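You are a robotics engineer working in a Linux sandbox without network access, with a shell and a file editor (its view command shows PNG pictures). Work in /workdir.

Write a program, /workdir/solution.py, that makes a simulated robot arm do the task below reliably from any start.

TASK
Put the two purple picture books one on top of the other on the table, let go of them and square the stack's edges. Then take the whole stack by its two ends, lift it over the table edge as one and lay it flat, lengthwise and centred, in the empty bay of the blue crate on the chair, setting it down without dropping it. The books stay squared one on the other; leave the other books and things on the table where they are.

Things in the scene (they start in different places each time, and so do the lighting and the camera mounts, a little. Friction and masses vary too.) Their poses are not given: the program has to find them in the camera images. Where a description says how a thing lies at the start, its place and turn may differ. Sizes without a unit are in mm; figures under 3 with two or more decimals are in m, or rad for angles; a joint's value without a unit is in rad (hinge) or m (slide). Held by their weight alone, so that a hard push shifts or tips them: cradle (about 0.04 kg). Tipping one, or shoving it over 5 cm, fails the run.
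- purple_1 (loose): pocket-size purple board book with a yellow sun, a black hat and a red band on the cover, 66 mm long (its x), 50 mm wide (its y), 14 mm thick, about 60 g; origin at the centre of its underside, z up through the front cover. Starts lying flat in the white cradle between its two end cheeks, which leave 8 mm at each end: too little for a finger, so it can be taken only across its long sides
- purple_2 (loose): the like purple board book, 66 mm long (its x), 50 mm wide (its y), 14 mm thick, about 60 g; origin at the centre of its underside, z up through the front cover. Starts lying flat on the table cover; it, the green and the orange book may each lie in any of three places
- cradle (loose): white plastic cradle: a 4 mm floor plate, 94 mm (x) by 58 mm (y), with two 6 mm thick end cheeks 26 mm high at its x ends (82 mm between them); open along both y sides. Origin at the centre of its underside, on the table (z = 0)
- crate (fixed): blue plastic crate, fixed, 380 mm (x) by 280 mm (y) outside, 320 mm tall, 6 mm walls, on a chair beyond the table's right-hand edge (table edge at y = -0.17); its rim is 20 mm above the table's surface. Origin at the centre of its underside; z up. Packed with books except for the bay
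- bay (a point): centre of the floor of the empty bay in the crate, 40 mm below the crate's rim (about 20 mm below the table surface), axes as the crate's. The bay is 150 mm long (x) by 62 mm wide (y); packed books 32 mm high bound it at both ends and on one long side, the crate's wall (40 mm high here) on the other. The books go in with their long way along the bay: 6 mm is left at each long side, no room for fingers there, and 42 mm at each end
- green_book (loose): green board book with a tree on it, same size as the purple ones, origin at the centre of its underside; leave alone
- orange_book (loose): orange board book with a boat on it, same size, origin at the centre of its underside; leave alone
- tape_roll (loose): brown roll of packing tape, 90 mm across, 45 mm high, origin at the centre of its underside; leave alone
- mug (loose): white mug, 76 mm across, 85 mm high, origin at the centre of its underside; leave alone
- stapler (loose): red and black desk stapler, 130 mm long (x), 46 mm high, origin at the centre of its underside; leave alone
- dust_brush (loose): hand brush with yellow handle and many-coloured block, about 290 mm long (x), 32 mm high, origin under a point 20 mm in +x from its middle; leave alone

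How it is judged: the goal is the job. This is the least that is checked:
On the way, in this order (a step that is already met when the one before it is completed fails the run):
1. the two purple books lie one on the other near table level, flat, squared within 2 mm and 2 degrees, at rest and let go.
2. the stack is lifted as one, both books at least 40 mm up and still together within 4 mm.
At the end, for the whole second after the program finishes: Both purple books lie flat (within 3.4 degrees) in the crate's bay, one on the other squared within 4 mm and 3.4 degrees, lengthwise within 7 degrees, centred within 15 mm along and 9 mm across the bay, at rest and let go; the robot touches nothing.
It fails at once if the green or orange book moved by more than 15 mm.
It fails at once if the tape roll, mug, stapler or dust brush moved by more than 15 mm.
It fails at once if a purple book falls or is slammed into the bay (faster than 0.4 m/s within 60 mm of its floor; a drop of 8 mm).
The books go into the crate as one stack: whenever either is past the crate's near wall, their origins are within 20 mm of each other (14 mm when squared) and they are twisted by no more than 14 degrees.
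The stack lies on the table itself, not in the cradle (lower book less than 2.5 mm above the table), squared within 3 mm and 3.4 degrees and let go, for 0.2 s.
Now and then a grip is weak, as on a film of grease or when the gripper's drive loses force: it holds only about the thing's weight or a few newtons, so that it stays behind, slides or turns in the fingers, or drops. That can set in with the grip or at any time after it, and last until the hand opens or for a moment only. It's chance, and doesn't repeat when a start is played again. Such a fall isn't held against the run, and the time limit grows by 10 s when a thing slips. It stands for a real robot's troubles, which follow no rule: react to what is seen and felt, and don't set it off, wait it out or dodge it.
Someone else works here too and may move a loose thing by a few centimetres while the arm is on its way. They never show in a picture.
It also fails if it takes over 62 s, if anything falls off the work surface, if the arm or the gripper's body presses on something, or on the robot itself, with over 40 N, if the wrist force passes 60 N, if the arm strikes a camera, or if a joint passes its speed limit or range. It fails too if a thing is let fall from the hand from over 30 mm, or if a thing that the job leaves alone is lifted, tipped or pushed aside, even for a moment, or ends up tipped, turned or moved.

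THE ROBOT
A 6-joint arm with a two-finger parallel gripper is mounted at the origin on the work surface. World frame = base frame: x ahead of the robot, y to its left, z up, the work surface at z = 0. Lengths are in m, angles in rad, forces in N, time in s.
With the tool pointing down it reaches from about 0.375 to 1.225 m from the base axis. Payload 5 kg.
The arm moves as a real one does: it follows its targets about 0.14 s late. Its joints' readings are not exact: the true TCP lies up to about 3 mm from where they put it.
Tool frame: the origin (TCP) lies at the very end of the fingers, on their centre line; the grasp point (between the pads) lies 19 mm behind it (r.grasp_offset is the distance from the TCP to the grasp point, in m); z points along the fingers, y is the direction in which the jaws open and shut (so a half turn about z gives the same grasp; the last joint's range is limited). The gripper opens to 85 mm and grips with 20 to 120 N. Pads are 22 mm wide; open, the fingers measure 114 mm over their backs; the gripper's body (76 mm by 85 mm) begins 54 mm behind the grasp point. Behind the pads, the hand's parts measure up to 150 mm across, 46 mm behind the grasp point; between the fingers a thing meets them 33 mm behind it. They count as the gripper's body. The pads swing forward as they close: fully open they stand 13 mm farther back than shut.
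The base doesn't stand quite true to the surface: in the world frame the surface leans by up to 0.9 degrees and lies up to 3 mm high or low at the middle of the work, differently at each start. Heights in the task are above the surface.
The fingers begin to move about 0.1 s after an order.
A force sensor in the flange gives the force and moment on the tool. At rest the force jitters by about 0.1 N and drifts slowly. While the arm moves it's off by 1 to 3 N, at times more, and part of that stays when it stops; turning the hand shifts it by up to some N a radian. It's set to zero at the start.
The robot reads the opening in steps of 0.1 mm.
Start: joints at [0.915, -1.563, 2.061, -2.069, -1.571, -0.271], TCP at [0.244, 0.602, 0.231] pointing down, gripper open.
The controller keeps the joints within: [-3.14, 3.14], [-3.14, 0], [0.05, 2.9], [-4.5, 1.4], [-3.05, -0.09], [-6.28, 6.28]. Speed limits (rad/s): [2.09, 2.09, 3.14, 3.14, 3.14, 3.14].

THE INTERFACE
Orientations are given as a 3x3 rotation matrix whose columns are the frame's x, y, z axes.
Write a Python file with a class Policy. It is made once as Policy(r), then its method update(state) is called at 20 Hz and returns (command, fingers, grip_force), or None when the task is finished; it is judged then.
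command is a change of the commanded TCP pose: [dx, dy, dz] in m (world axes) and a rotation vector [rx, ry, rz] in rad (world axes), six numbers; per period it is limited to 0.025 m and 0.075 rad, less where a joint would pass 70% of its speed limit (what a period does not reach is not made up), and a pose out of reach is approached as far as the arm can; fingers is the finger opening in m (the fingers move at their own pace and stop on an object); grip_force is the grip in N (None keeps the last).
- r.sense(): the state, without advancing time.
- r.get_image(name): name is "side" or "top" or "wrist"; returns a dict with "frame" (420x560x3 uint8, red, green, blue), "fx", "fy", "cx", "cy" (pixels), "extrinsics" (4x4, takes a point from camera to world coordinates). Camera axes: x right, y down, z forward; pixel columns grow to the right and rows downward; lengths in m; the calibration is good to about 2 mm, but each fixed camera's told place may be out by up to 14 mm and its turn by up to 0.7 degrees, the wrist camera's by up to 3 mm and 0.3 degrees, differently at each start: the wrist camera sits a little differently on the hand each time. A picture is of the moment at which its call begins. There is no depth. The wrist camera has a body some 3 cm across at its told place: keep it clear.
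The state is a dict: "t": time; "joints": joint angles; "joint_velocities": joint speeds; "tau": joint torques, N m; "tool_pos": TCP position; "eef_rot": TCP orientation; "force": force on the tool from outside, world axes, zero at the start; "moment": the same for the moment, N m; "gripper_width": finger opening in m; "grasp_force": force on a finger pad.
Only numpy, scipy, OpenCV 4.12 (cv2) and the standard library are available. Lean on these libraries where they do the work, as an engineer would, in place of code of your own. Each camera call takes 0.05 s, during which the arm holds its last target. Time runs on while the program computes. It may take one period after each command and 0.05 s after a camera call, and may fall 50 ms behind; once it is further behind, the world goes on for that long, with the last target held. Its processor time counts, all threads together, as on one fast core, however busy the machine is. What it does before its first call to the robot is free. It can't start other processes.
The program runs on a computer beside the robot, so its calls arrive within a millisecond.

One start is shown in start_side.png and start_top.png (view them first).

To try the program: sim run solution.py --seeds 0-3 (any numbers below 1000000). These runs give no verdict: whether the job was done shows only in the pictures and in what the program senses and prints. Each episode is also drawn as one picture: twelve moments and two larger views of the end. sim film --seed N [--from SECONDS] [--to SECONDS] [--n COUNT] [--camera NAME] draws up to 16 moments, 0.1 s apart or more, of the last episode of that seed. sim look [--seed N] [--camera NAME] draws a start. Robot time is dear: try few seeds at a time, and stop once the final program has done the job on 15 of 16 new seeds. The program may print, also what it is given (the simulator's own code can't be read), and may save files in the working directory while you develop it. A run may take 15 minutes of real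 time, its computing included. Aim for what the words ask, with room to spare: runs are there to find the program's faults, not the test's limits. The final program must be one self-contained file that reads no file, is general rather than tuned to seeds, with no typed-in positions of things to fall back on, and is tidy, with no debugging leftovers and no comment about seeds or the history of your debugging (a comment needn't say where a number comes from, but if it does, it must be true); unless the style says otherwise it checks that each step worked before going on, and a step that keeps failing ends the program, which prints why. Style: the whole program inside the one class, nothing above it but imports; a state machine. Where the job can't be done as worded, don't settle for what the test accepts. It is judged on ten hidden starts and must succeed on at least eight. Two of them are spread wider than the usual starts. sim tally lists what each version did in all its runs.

View /workdir/start_side.png

View /workdir/start_top.png

```bash
cd /workdir; ls -la; sim --help; sim run --help; sim look --help; sim film --help; nproc; python3 -V
```

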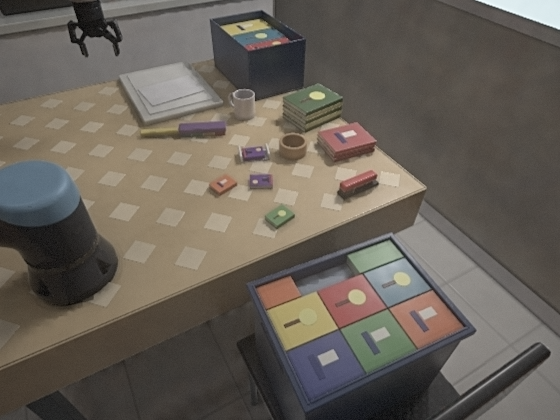

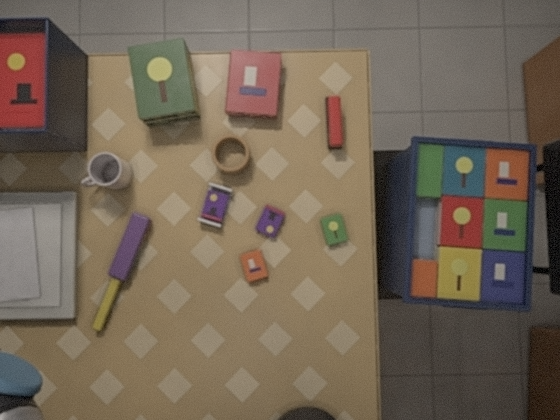

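```text
total 672
drwxr-xr-x  3 agent agent   4096 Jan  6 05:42 .
drwxr-xr-x 23 root  root    4096 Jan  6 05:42 ..
drwxr-xr-x  2 agent agent   4096 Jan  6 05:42 pics
-rw-r--r--  1 agent agent 321391 Jan  1  1970 start_side.png
-rw-r--r--  1 agent agent 349636 Jan  1  1970 start_top.png
usage: sim [-h] {run,look,film,tally} ...

positional arguments:
  {run,look,film,tally}

options:
  -h, --help            show this help message and exit
usage: sim run [-h] [--seeds SEEDS] [--film] program

positional arguments:
  program

options:
  -h, --help     show this help message and exit
  --seeds SEEDS
  --film
usage: sim look [-h] [--seed SEED] [--camera CAMERA]

options:
  -h, --help       show this help message and exit
  --seed SEED
  --camera CAMERA
usage: sim film [-h] [--seed SEED] [--from START] [--to STOP] [--n N]
                [--camera CAMERA]

options:
  -h, --help       show this help message and exit
  --seed SEED
  --from START
  --to STOP
  --n N
  --camera CAMERA
4
Python 3.13.15
```

```bash
cd /workdir; for s in 1 2 3 4 5 6; do sim look --seed $s --camera top; done; sim look --seed 1 --camera wrist; ls pics; python3 -c "import cv2,scipy,numpy;print(cv2.__version__,scipy.__version__,numpy.__version__)"; pip list 2>/dev/null
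```

```text
picture: /workdir/pics/look_1.png
picture: /workdir/pics/look_2.png
picture: /workdir/pics/look_3.png
picture: /workdir/pics/look_4.png
picture: /workdir/pics/look_5.png
picture: /workdir/pics/look_6.png
picture: /workdir/pics/look_7.png
look_1.png
look_2.png
look_3.png
look_4.png
look_5.png
look_6.png
look_7.png
4.12.0 1.16.1 2.3.5
```

```bash
cd /workdir; python3 -c "
import cv2,numpy as np
im=[cv2.imread(f'pics/look_{i}.png') for i in range(1,8)]
print([i.shape for i in im])
cv2.imwrite('m.png',np.vstack([np.hstack(im[0:3]),np.hstack(im[3:6])]))"
```

View /workdir/m.png

View /workdir/pics/look_7.png

```text
[(420, 560, 3), (420, 560, 3), (420, 560, 3), (420, 560, 3), (420, 560, 3), (420, 560, 3), (420, 560, 3)]
```

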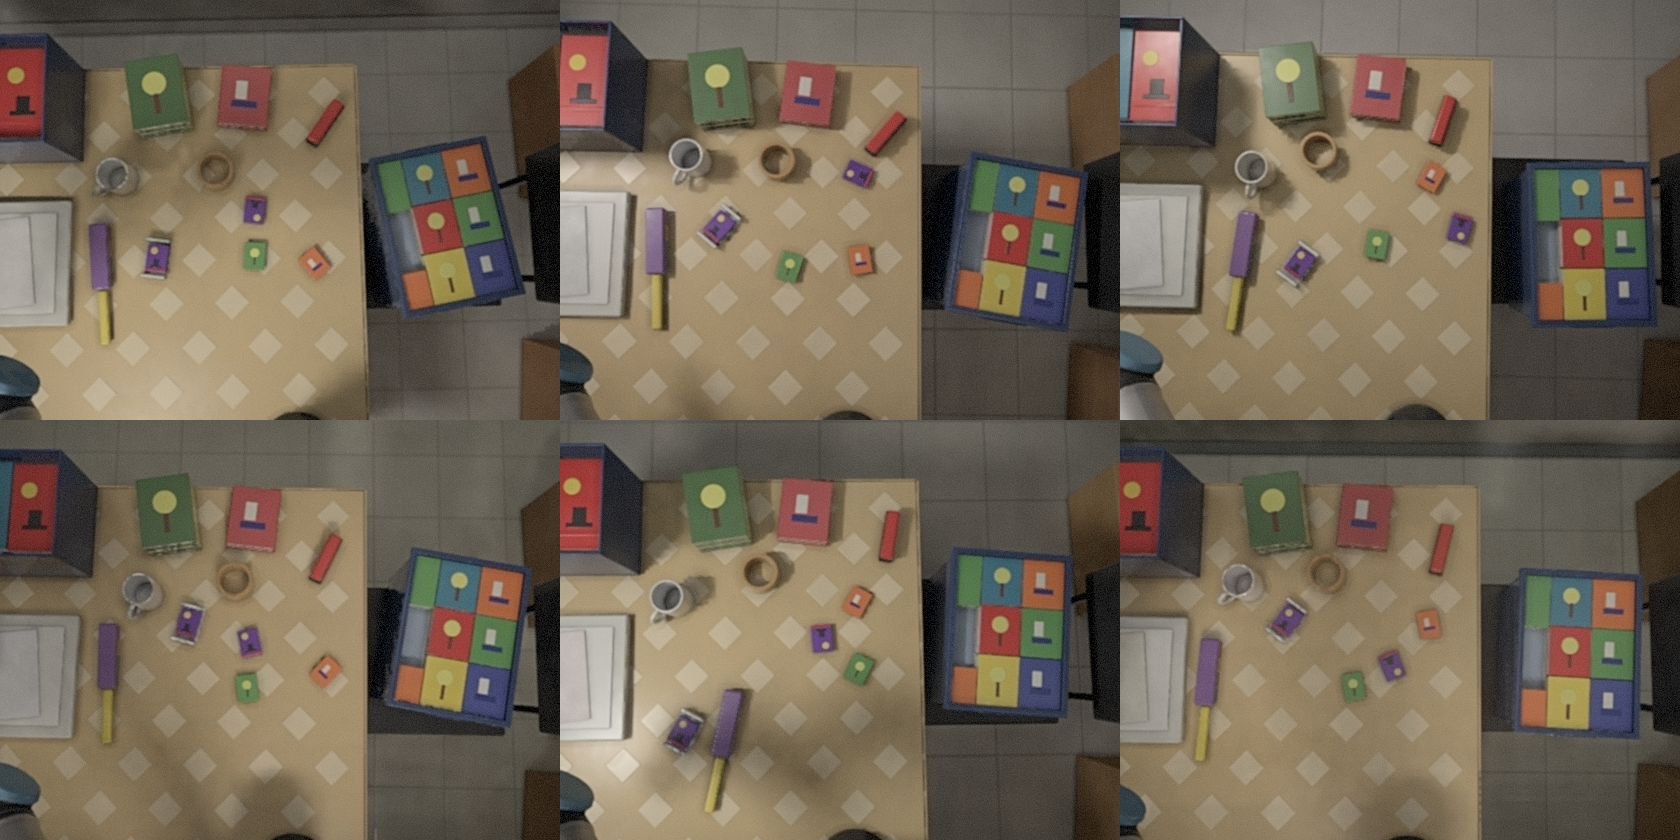

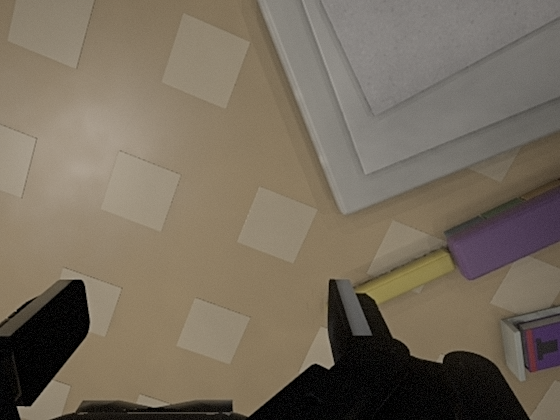

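```bash
cd /workdir; mkdir -p d; cat > probe.py <<'E'
import numpy as np, pickle, os, time
class Policy:
    def __init__(s,r):
        s.r=r
    def update(s,st):
        np.set_printoptions(precision=4,suppress=True)
        D={n:s.r.get_image(n) for n in ('top','side','wrist')}
        D['st']=st
        if not os.path.exists('d/flag'):
            open('d/flag','w')
            print(st,s.r.grasp_offset,dir(s.r))
            for n in ('top','side','wrist'): print(n,{k:v for k,v in D[n].items() if k!='frame'})
        T=np.eye(4);T[:3,:3]=st['eef_rot'];T[:3,3]=st['tool_pos']
        print(np.linalg.inv(T)@D['wrist']['extrinsics'])
        pickle.dump(D,open(f'd/start_{time.time_ns()}.pk','wb'))
        return None
E
sim run probe.py --seeds 0-7; ls d pics
```

```text
seed 0: ran (1.45 s)
  peaks (forces smoothed over 0.04 s; joint_speed as a share of its limit): {'wrist_N': 0.03, 'joint_speed': 0.0}
  printed:
    [[ 0.0007 -0.9625 -0.2712  0.0682]
     [ 1.      0.0007  0.0001  0.0227]
     [ 0.0001 -0.2712  0.9625 -0.1433]
     [ 0.      0.      0.      1.    ]]
seed 1: ran (1.45 s)
  peaks (forces smoothed over 0.04 s; joint_speed as a share of its limit): {'wrist_N': 0.05, 'joint_speed': 0.0}
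  printed:
    [[ 0.0008 -0.9625 -0.2712  0.0682]
     [ 1.      0.0007  0.0001  0.0227]
     [ 0.0001 -0.2712  0.9625 -0.1433]
     [ 0.      0.      0.      1.    ]]
seed 2: ran (1.45 s)
  peaks (forces smoothed over 0.04 s; joint_speed as a share of its limit): {'wrist_N': 0.03, 'joint_speed': 0.0}
  printed:
    {'t': 0.0, 'joints': array([ 0.915 , -1.5633,  2.0612, -2.0688, -1.5708, -0.271 ]), 'joint_velocities': array([-0.0011, -0.001 ,  0.0024,  0.0006,  0.003 , -0.0026]), 'tau': array([  0.163 , -43.1208, -41.1693,  -4.137 ,  -0.0067,  -0.0279]), 'tool_pos': array([0.244 , 0.6025, 0.2313]), 'eef_rot': array([[ 0.3754,  0.9269,  0.0001],
           [ 0.9269, -0.3754,  0.0001],
           [ 0.0001,  0.    , -1.    ]]), 'force': array([0., 0., 0.]), 'moment': array([-0.0001,  0.0008,  0.0006]), 'grasp_force': 0.0, 'gripper_width': 0.085407} 0.0187 ['PlanningError', '__class__', '__delattr__', '__dict__', '__dir__', '__doc__', '__eq__', '__format__', '__ge__', '__getattribute__', '__getstate__', '__gt__', '__hash__', '__init__', '__init_subclass__', '__le__', '__lt__', '__module__', '__ne__', '__new__', '__reduce__', '__reduce_ex__', '__repr__', '__setattr__', '__sizeof__', '__str__', '__subclasshook__', '__weakref__', 'get_image', 'grasp_offset', 'sense']
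    top {'fx': 469.9329849845945, 'fy': 469.9329849845945, 'cx': 282.125396113983, 'cy': 212.3555132302147, 'extrinsics': array([[ 0.0132, -0.9946,  0.1029,  0.4598],
           [-0.9998, -0.0143, -0.01  ,  0.0345],
           [ 0.0115, -0.1028, -0.9946,  1.1708],
           [ 0.    ,  0.    ,  0.    ,  1.    ]])}
    side {'fx': 390.08701308851835, 'fy': 390.08701308851835, 'cx': 278.2482889817802, 'cy': 207.87343212394003, 'extrinsics': array([[ 0.8521, -0.3623,  0.3776,  0.1364],
           [-0.5232, -0.6009,  0.6043, -0.7267],
           [ 0.008 , -0.7125, -0.7016,  0.7584],
           [ 0.    ,  0.    ,  0.    ,  1.    ]])}
    wrist {'fx': 402.3598027500597, 'fy': 402.3598027500597, 'cx': 277.02510865542297, 'cy': 210.94808673439437, 'extrinsics': array([[ 0.9272, -0.3606, -0.1016,  0.2906],
           [-0.3747, -0.8924, -0.2513,  0.6572],
           [-0.    ,  0.2711, -0.9626,  0.3746],
           [ 0.    ,  0.    ,  0.    ,  1.    ]])}
    [[ 0.0007 -0.9625 -0.2712  0.0682]
     [ 1.      0.0007  0.0001  0.0227]
     [ 0.0001 -0.2712  0.9625 -0.1433]
     [ 0.      0.      0.      1.    ]]
seed 3: ran (1.45 s)
  peaks (forces smoothed over 0.04 s; joint_speed as a share of its limit): {'wrist_N': 0.02, 'joint_speed': 0.0}
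  printed:
    [[ 0.0007 -0.9625 -0.2712  0.0682]
     [ 1.      0.0007  0.0001  0.0227]
     [ 0.0001 -0.2712  0.9625 -0.1433]
     [ 0.      0.      0.      1.    ]]
seed 4: ran (1.45 s)
  peaks (forces smoothed over 0.04 s; joint_speed as a share of its limit): {'wrist_N': 0.04, 'joint_speed': 0.0}
  printed:
    [[ 0.0007 -0.9625 -0.2712  0.0682]
     [ 1.      0.0007  0.0001  0.0227]
     [ 0.0001 -0.2712  0.9625 -0.1433]
     [ 0.      0.      0.      1.    ]]
seed 5: ran (1.45 s)
  peaks (forces smoothed over 0.04 s; joint_speed as a share of its limit): {'wrist_N': 0.03, 'joint_speed': 0.0}
  printed:
    [[ 0.0007 -0.9625 -0.2712  0.0682]
     [ 1.      0.0007  0.0001  0.0227]
     [ 0.0001 -0.2712  0.9625 -0.1433]
     [ 0.      0.      0.      1.    ]]
seed 6: ran (1.45 s)
  peaks (forces smoothed over 0.04 s; joint_speed as a share of its limit): {'wrist_N': 0.04, 'joint_speed': 0.0}
  printed:
    [[ 0.0008 -0.9625 -0.2712  0.0682]
     [ 1.      0.0007  0.0001  0.0226]
     [ 0.0001 -0.2712  0.9625 -0.1433]
     [ 0.      0.      0.      1.    ]]
seed 7: ran (1.45 s)
  peaks (forces smoothed over 0.04 s; joint_speed as a share of its limit): {'wrist_N': 0.03, 'joint_speed': 0.0}
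  printed:
    [[ 0.0007 -0.9625 -0.2712  0.0682]
     [ 1.      0.0007  0.0001  0.0227]
     [ 0.0001 -0.2712  0.9625 -0.1433]
     [ 0.      0.      0.      1.    ]]
8 run
d:
flag
start_1799214225701026724.pk
start_1799214225817321324.pk
start_1799214225938975688.pk
start_1799214226705701454.pk
start_1799214228887559472.pk
start_1799214229029788939.pk
start_1799214229402149621.pk
start_1799214230712967370.pk

pics:
look_1.png
look_2.png
look_3.png
look_4.png
look_5.png
look_6.png
look_7.png
```

```bash
cd /workdir; cat > a.py <<'E'
import cv2,numpy as np,pickle,glob
Ds=[pickle.load(open(f,'rb')) for f in sorted(glob.glob('d/start*'))]
def ortho(im,z,x0,x1,y0,y1,res):
    xs=np.arange(x1,x0,-res);ys=np.arange(y1,y0,-res)
    Y,X=np.meshgrid(ys,xs);P=np.stack([X,Y,np.full_like(X,z)],-1)
    E=im['extrinsics'];c=(P-E[:3,3])@E[:3,:3]
    return cv2.remap(im['frame'],(im['fx']*c[...,0]/c[...,2]+im['cx']).astype('f4'),(im['fy']*c[...,1]/c[...,2]+im['cy']).astype('f4'),cv2.INTER_CUBIC)
if __name__=='__main__':
    o=[ortho(D['top'],0.014,0.1,0.8,-0.65,0.6,0.0015)[...,::-1] for D in Ds]
    cv2.imwrite('m.png',np.vstack([np.hstack(o[i:i+2]) for i in (0,2,4,6)]))
    for D in Ds:
        f=D['top']['frame'];h=cv2.cvtColor(cv2.GaussianBlur(f,(3,3),0),cv2.COLOR_RGB2HSV)
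        m=cv2.inRange(h,(125,70,30),(155,255,255));m=cv2.morphologyEx(m,cv2.MORPH_CLOSE,np.ones((5,5)))
        n,l,s,c=cv2.connectedComponentsWithStats(m)
        print([(c[i].round().tolist(),int(s[i,4]),np.median(h[l==i],0).tolist()) for i in range(1,n) if s[i,4]>40])
E
python3 a.py
```

View /workdir/m.png

```text
[([37.0, 25.0], 41, [152.0, 74.0, 41.0]), ([247.0, 101.0], 134, [132.5, 96.0, 91.0]), ([298.0, 173.0], 329, [139.0, 110.0, 103.0]), ([160.0, 227.0], 354, [137.0, 93.0, 123.0])]
[([244.0, 104.0], 111, [132.0, 86.0, 74.0]), ([253.0, 209.0], 312, [139.0, 101.0, 105.0]), ([98.0, 253.0], 569, [142.0, 72.0, 109.0]), ([158.0, 257.0], 359, [138.0, 100.0, 111.0])]
[([258.0, 95.0], 119, [133.0, 84.0, 95.0]), ([339.0, 227.0], 332, [138.0, 103.0, 104.0]), ([120.0, 251.0], 411, [141.0, 71.0, 120.0]), ([180.0, 264.0], 350, [137.0, 102.0, 109.0])]
[([241.0, 99.0], 136, [132.0, 101.0, 88.0]), ([247.0, 252.0], 336, [138.0, 99.5, 95.0]), ([192.0, 274.0], 317, [138.0, 92.0, 91.0])]
[([244.0, 98.0], 129, [131.0, 92.0, 90.0]), ([261.0, 218.0], 350, [138.0, 101.0, 117.0]), ([125.0, 313.0], 322, [136.0, 86.0, 90.0])]
[([243.0, 104.0], 100, [134.0, 76.0, 74.0]), ([169.0, 200.0], 286, [140.0, 90.0, 106.0]), ([86.0, 252.0], 650, [141.0, 73.0, 120.0]), ([270.0, 246.0], 212, [140.0, 83.0, 105.0])]
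[([252.0, 105.0], 121, [133.0, 93.0, 85.0]), ([189.0, 203.0], 329, [138.0, 103.0, 99.0]), ([106.0, 236.0], 672, [142.0, 75.0, 91.0]), ([250.0, 222.0], 304, [139.0, 102.0, 109.0])]
[([495.0, 188.0], 47, [141.0, 85.0, 67.0]), ([124.0, 244.0], 426, [138.0, 109.0, 97.0]), ([271.0, 267.0], 363, [138.0, 104.0, 99.0]), ([165.0, 293.0], 733, [141.0, 74.0, 102.0])]
```

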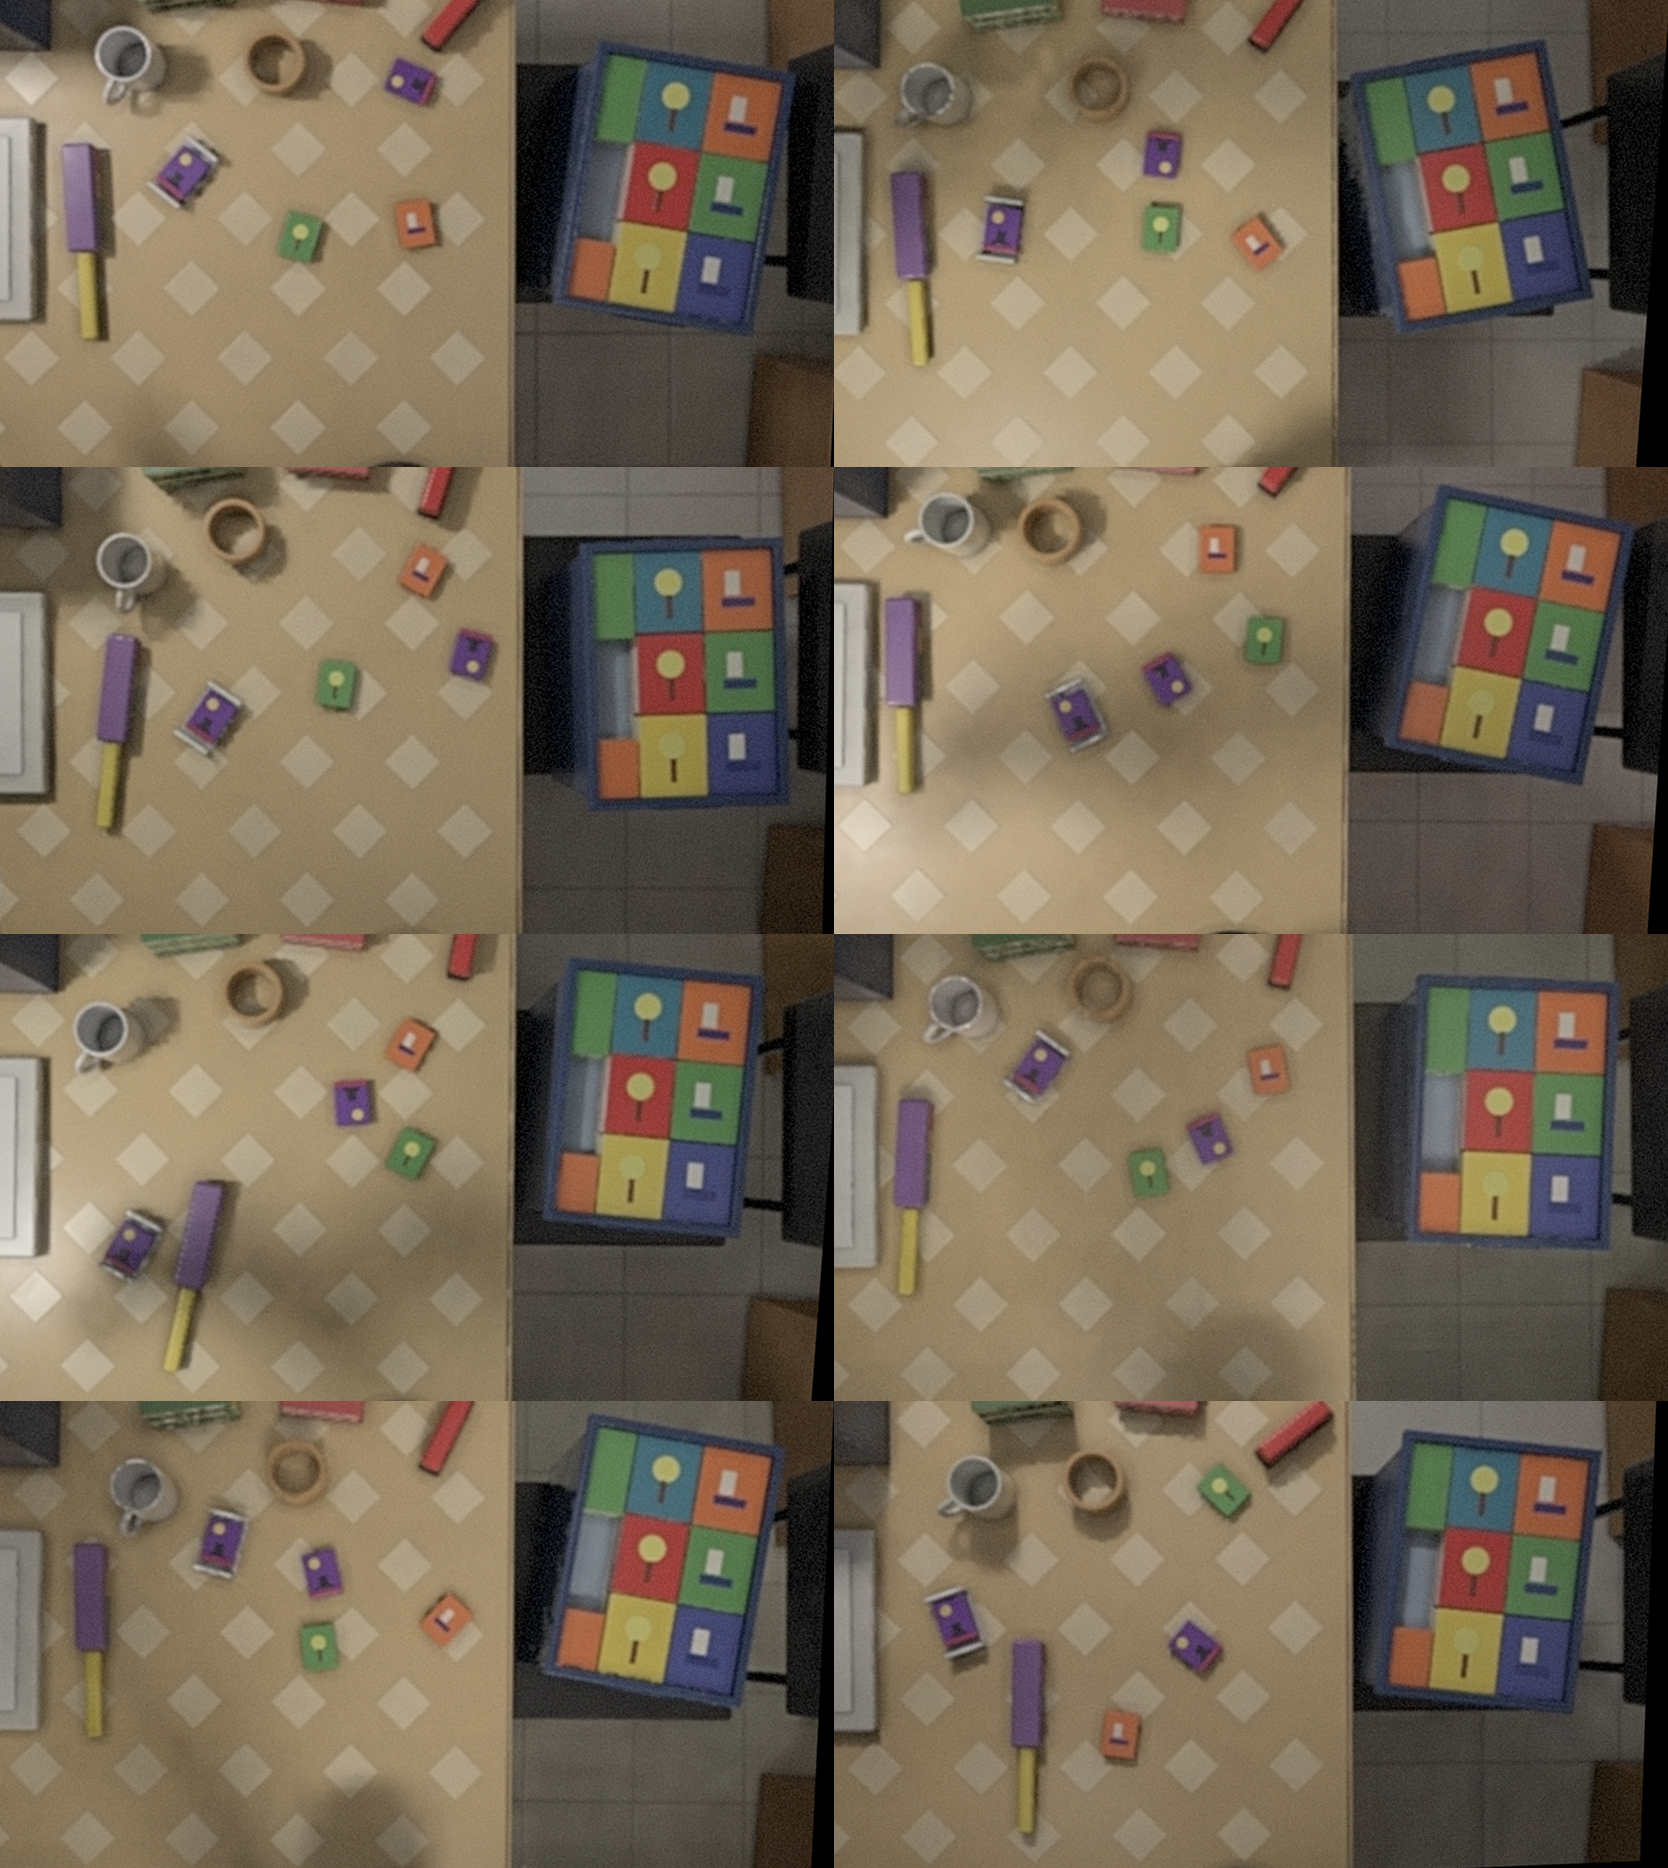

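```bash
cd /workdir; cat > probe.py <<'E'
import numpy as np, pickle, os, time, cv2
from scipy.spatial.transform import Rotation as Rot
def R(y): return np.array([[np.cos(y),np.sin(y),0],[np.sin(y),-np.cos(y),0],[0,0,-1]])
class Policy:
    def __init__(s,r):
        s.r=r;s.g=None;s.w=0.085;s.f=30;s.D=[];s.log=[]
    def update(s,st):
        s.st=st;s.log.append(st)
        if s.g is None:
            s.p=st['tool_pos'].copy();s.R=st['eef_rot'].copy();s.yaw=np.arctan2(s.R[1,0],s.R[0,0]);s.g=s.run()
        try: next(s.g)
        except StopIteration:
            pickle.dump((s.D,s.log),open(f'd/probe_{time.time_ns()}.pk','wb'));return None
        if not hasattr(s,'cp'): s.cp=st['tool_pos'].copy();s.cR=st['eef_rot'].copy()
        c=np.r_[s.p-s.cp,Rot.from_matrix(R(s.yaw)@s.cR.T).as_rotvec()];s.cp=s.p.copy();s.cR=R(s.yaw)
        return c,s.w,s.f
    def mv(s,p,y,w=8):
        p0=s.p.copy();y0=s.yaw;p=np.array(p)
        n=int(max(np.linalg.norm(p-p0)/0.02*1.6,abs(y-y0)/0.07*1.6,8))
        for i in range(1,n+1):
            u=(1-np.cos(np.pi*i/n))/2;s.p=p0+(p-p0)*u;s.yaw=y0+(y-y0)*u;yield
        for i in range(w): yield
    def wait(s,n):
        for i in range(n): yield
    def snap(s,tag):
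        im=s.r.get_image('wrist');s.D.append((tag,im,s.st));print(tag,round(s.st['t'],2),(s.st['tool_pos']-s.p).round(4),s.st['gripper_width'],s.st['grasp_force'],s.st['force'].round(1))
    def touch(s,v):
        f0=s.st['force'][2]
        while s.st['force'][2]-f0<4 and s.p[2]>-0.025:
            s.p=s.p-[0,0,v/20];yield
        print('touch',s.w,s.p[2],s.st['tool_pos'][2])
        L=[]
        for i in range(6):
            L.append((round(s.st['force'][2]-f0,1),round(s.st['tool_pos'][2]*1e3,2)));yield
        print([tuple(map(float,l)) for l in L])
    def run(s):
        im=s.r.get_image('top');s.D.append(('top',im,s.st))
        h=cv2.cvtColor(cv2.GaussianBlur(im['frame'],(3,3),0),cv2.COLOR_RGB2HSV)
        m=cv2.inRange(h,(130,70,30),(155,255,255));m=cv2.morphologyEx(m,cv2.MORPH_CLOSE,np.ones((5,5)))
        n,l,a,c=cv2.connectedComponentsWithStats(m);B=[];E=im['extrinsics']
        for i in range(1,n):
            if 250<a[i,4]<480:
                v,u=np.nonzero(l==i);d=np.c_[(u-im['cx'])/im['fx'],(v-im['cy'])/im['fy'],np.ones(len(u))]@E[:3,:3].T
                P=(E[:3,3]+d*((0.014-E[2,3])/d[:,2:]))[:,:2];b=cv2.boxPoints(cv2.minAreaRect(P.astype('f4')))
                e=max(b[1]-b[0],b[2]-b[1],key=np.linalg.norm);B.append((b.mean(0),np.arctan(e[1]/e[0])))
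        B.sort(key=lambda b:-b[0][1]);print(B)
        for k,(c,y) in enumerate(B):
            for z in (0.12,0.07,0.04):
                yield from s.mv([*c,z],y);s.snap(f'b{k}_{z}')
            yield from s.mv([*c,0.07],y+np.pi/2);s.snap(f'b{k}_rot')
            yield from s.mv([*c,0.12],y+np.pi/2,0)
        for y in (np.pi/2,-np.pi/2):
            for z in (0.12,0.07):
                yield from s.mv([0.45,-0.28,z],y);s.snap(f'bay{y:.1f}_{z}')
        yield from s.mv([0.42,-0.05,0.07],0)
        for w,v in ((0.085,0.01),(0.066,0.01),(0.05,0.02),(0,0.01)):
            s.w=w
            yield from s.mv([0.42,-0.05,0.012],0);s.snap(f'w{w}')
            yield from s.touch(v)
            yield from s.mv([0.42,-0.05,0.012],0,0)
E
sim run probe.py --seeds 3; ls d pics
```

```text
seed 3: stopped at 32.64 s: the force at the wrist passed 60 N (32.64 s)
  peaks (forces smoothed over 0.04 s; joint_speed as a share of its limit): {'wrist_N': 62.15, 'joint_speed': 0.44}; upsets: ['purple_2 was moved 25 mm at 14.0 s']
  printed:
    [(array([0.45657584, 0.43003875], dtype=float32), np.float32(-0.07350186)), (array([0.42819515, 0.2810923 ], dtype=float32), np.float32(-0.6249534)), (array([ 0.51659006, -0.10558963], dtype=float32), np.float32(-0.24453095))]
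    b0_0.12 1.85 [-0.  0.  0.] 0.084966 0.0 [-0.5 -1.9 -0.3]
    b0_0.07 2.7 [-0. -0.  0.] 0.084966 0.0 [ 0.  -2.1 -0.4]
    b0_0.04 3.55 [-0. -0.  0.] 0.084966 0.0 [ 0.  -2.3  0.1]
    b0_rot 5.75 [0. 0. 0.] 0.084966 0.0 [-0.1  0.1 -0.8]
    b1_0.12 9.0 [0. 0. 0.] 0.084966 0.0 [-0.1 -2.2 -0.7]
    b1_0.07 9.85 [-0. -0.  0.] 0.084966 0.0 [-0.3 -2.7  0. ]
    b1_0.04 10.7 [-0. -0.  0.] 0.084966 0.0 [-0.6 -2.7 -0. ]
    b1_rot 12.9 [ 0. -0. -0.] 0.084966 0.0 [ 0.1 -0.3 -1.2]
    b2_0.12 15.3 [-0.  0. -0.] 0.084966 0.0 [ 0.  -2.4 -0.4]
    b2_0.07 16.15 [-0.  0.  0.] 0.084966 0.0 [ 0.3 -2.5 -0.1]
    b2_0.04 17.0 [-0.  0.  0.] 0.084966 0.0 [-0.3 -2.4 -0. ]
    b2_rot 19.2 [ 0. -0. -0.] 0.084966 0.0 [-0.  -0.1 -1.1]
    bay1.6_0.12 20.75 [ 0.  0. -0.] 0.084966 0.0 [-0.5  0.4 -0.4]
    bay1.6_0.07 21.6 [-0.  0.  0.] 0.084966 0.0 [-0.5  0.1 -0.1]
    bay-1.6_0.12 25.6 [ 0. -0.  0.] 0.084966 0.0 [-1.9 -2.9 -1. ]
    bay-1.6_0.07 26.45 [-0.  0.  0.] 0.084966 0.0 [-1.8 -2.7 -0.2]
    w0.085 29.45 [-0.  0.  0.] 0.084966 0.0 [ 0.3 -1.9  0. ]
    touch 0.085 -0.019000000000000024 -0.017604227663580562
seed 3 drawn, picture: /workdir/pics/film_9_3.png
1 run
d:
flag
start_1799214225701026724.pk
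start_1799214225817321324.pk
start_1799214225938975688.pk
start_1799214226705701454.pk
start_1799214228887559472.pk
start_1799214229029788939.pk
start_1799214229402149621.pk
start_1799214230712967370.pk

pics:
film_9_3.png
look_1.png
look_2.png
look_3.png
look_4.png
look_5.png
look_6.png
look_7.png
```

```bash
cd /workdir; python3 - <<'E'
s=open('probe.py').read()
s=s.replace("if 250<a[i,4]<480:","if 250<a[i,4]<400:")
s=s.replace("        yield from s.mv([0.42,-0.05,0.07],0)\n","        pickle.dump((s.D,s.log),open('d/probe_a.pk','wb'))\n        yield from s.mv([0.42,-0.05,0.07],0)\n")
s=s.replace("((0.085,0.01),(0.066,0.01),(0.05,0.02),(0,0.01))","((0.085,-0.014),(0.066,-0.005),(0.05,-0.002),(0,0.001))")
s=s.replace("s.mv([0.42,-0.05,0.012],0);s.snap","s.mv([0.42,-0.05,0.012],0);yield from s.mv([0.42,-0.05,v+0.002],0);s.snap").replace("s.touch(v)","s.touch(0.004)")
s=s.replace("        L=[]\n","        L=[];s.p=s.p+[0,0,0.001]\n").replace("-f0<4","-f0<2.5")
s=s.replace("B.sort(key=lambda b:-b[0][1]);","B.sort(key=lambda b:-b[0][1]);B=B[-2:];")
open('probe.py','w').write(s)
E
sim run probe.py --seeds 3; ls d pics
```

```text
seed 3: ran (40.4 s)
  peaks (forces smoothed over 0.04 s; joint_speed as a share of its limit): {'wrist_N': 33.96, 'joint_speed': 0.44}; upsets: ['purple_2 was moved 25 mm at 7.5 s']
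  printed:
    [(array([0.42819515, 0.2810923 ], dtype=float32), np.float32(-0.6249534)), (array([ 0.51659006, -0.10558963], dtype=float32), np.float32(-0.24453095))]
    b0_0.12 2.5 [-0.  0. -0.] 0.084966 0.0 [-0.7 -2.7 -0.5]
    b0_0.07 3.35 [-0. -0.  0.] 0.084966 0.0 [-0.3 -3.  -0. ]
    b0_0.04 4.2 [-0. -0.  0.] 0.084966 0.0 [-0.2 -2.7  0. ]
    b0_rot 6.4 [-0. -0. -0.] 0.084966 0.0 [ 0.4 -0.1 -0.6]
    b1_0.12 8.8 [-0.  0. -0.] 0.084966 0.0 [ 0.  -1.6 -0.7]
    b1_0.07 9.65 [-0.  0.  0.] 0.084966 0.0 [ 0.1 -2.5 -0.3]
    b1_0.04 10.5 [-0.  0.  0.] 0.084966 0.0 [-0.1 -2.6  0. ]
    b1_rot 12.7 [ 0. -0. -0.] 0.084966 0.0 [-0.6 -0.1 -1. ]
    bay1.6_0.12 14.25 [ 0.  0. -0.] 0.084966 0.0 [-0.6  0.9 -0.6]
    bay1.6_0.07 15.1 [-0.  0.  0.] 0.084966 0.0 [-0.9 -0.1 -0.1]
    bay-1.6_0.12 19.1 [ 0. -0. -0.] 0.084966 0.0 [-1.6 -2.8 -0.9]
    bay-1.6_0.07 19.95 [-0.  0.  0.] 0.084966 0.0 [-1.6 -2.7  0.2]
    w0.085 23.75 [-0.  0.  0.] 0.084966 0.0 [ 0.5 -1.8 -0.4]
    touch 0.085 -0.017799999999999996 -0.01727461153588637
    [(4.1, -17.27), (17.0, -17.41), (6.9, -17.3), (0.2, -17.12), (0.3, -16.96), (0.0, -16.87)]
    w0.066 27.55 [-0.  0.  0.] 0.06600299999999999 0.0 [ 0.  -2.1 -0.5]
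    touch 0.066 -0.011400000000000002 -0.010873946133227275
    [(4.8, -10.87), (19.2, -11.0), (7.6, -10.89), (0.6, -10.71), (0.5, -10.56), (0.6, -10.47)]
    w0.05 32.0 [ 0. -0.  0.] 0.04998 0.0 [ 0.5 -2.2  0.1]
    touch 0.05 -0.007999999999999995 -0.007434605967785401
    [(16.1, -7.43), (32.4, -7.52), (14.2, -7.41), (0.5, -7.26), (-0.3, -7.12), (-0.2, -7.06)]
    w0 36.35 [-0.  0.  0.] 0.0 0.0 [ 0.2 -1.9 -0. ]
    touch 0 -0.005000000000000001 -0.004413346908012712
    [(20.8, -4.41), (37.5, -4.49), (16.3, -4.38), (0.3, -4.25), (-0.0, -4.12), (0.0, -4.06)]
seed 3 drawn, picture: /workdir/pics/film_10_3.png
1 run
d:
flag
probe_1799214406361042581.pk
probe_a.pk
start_1799214225701026724.pk
start_1799214225817321324.pk
start_1799214225938975688.pk
start_1799214226705701454.pk
start_1799214228887559472.pk
start_1799214229029788939.pk
start_1799214229402149621.pk
start_1799214230712967370.pk

pics:
film_10_3.png
film_9_3.png
look_1.png
look_2.png
look_3.png
look_4.png
look_5.png
look_6.png
look_7.png
```

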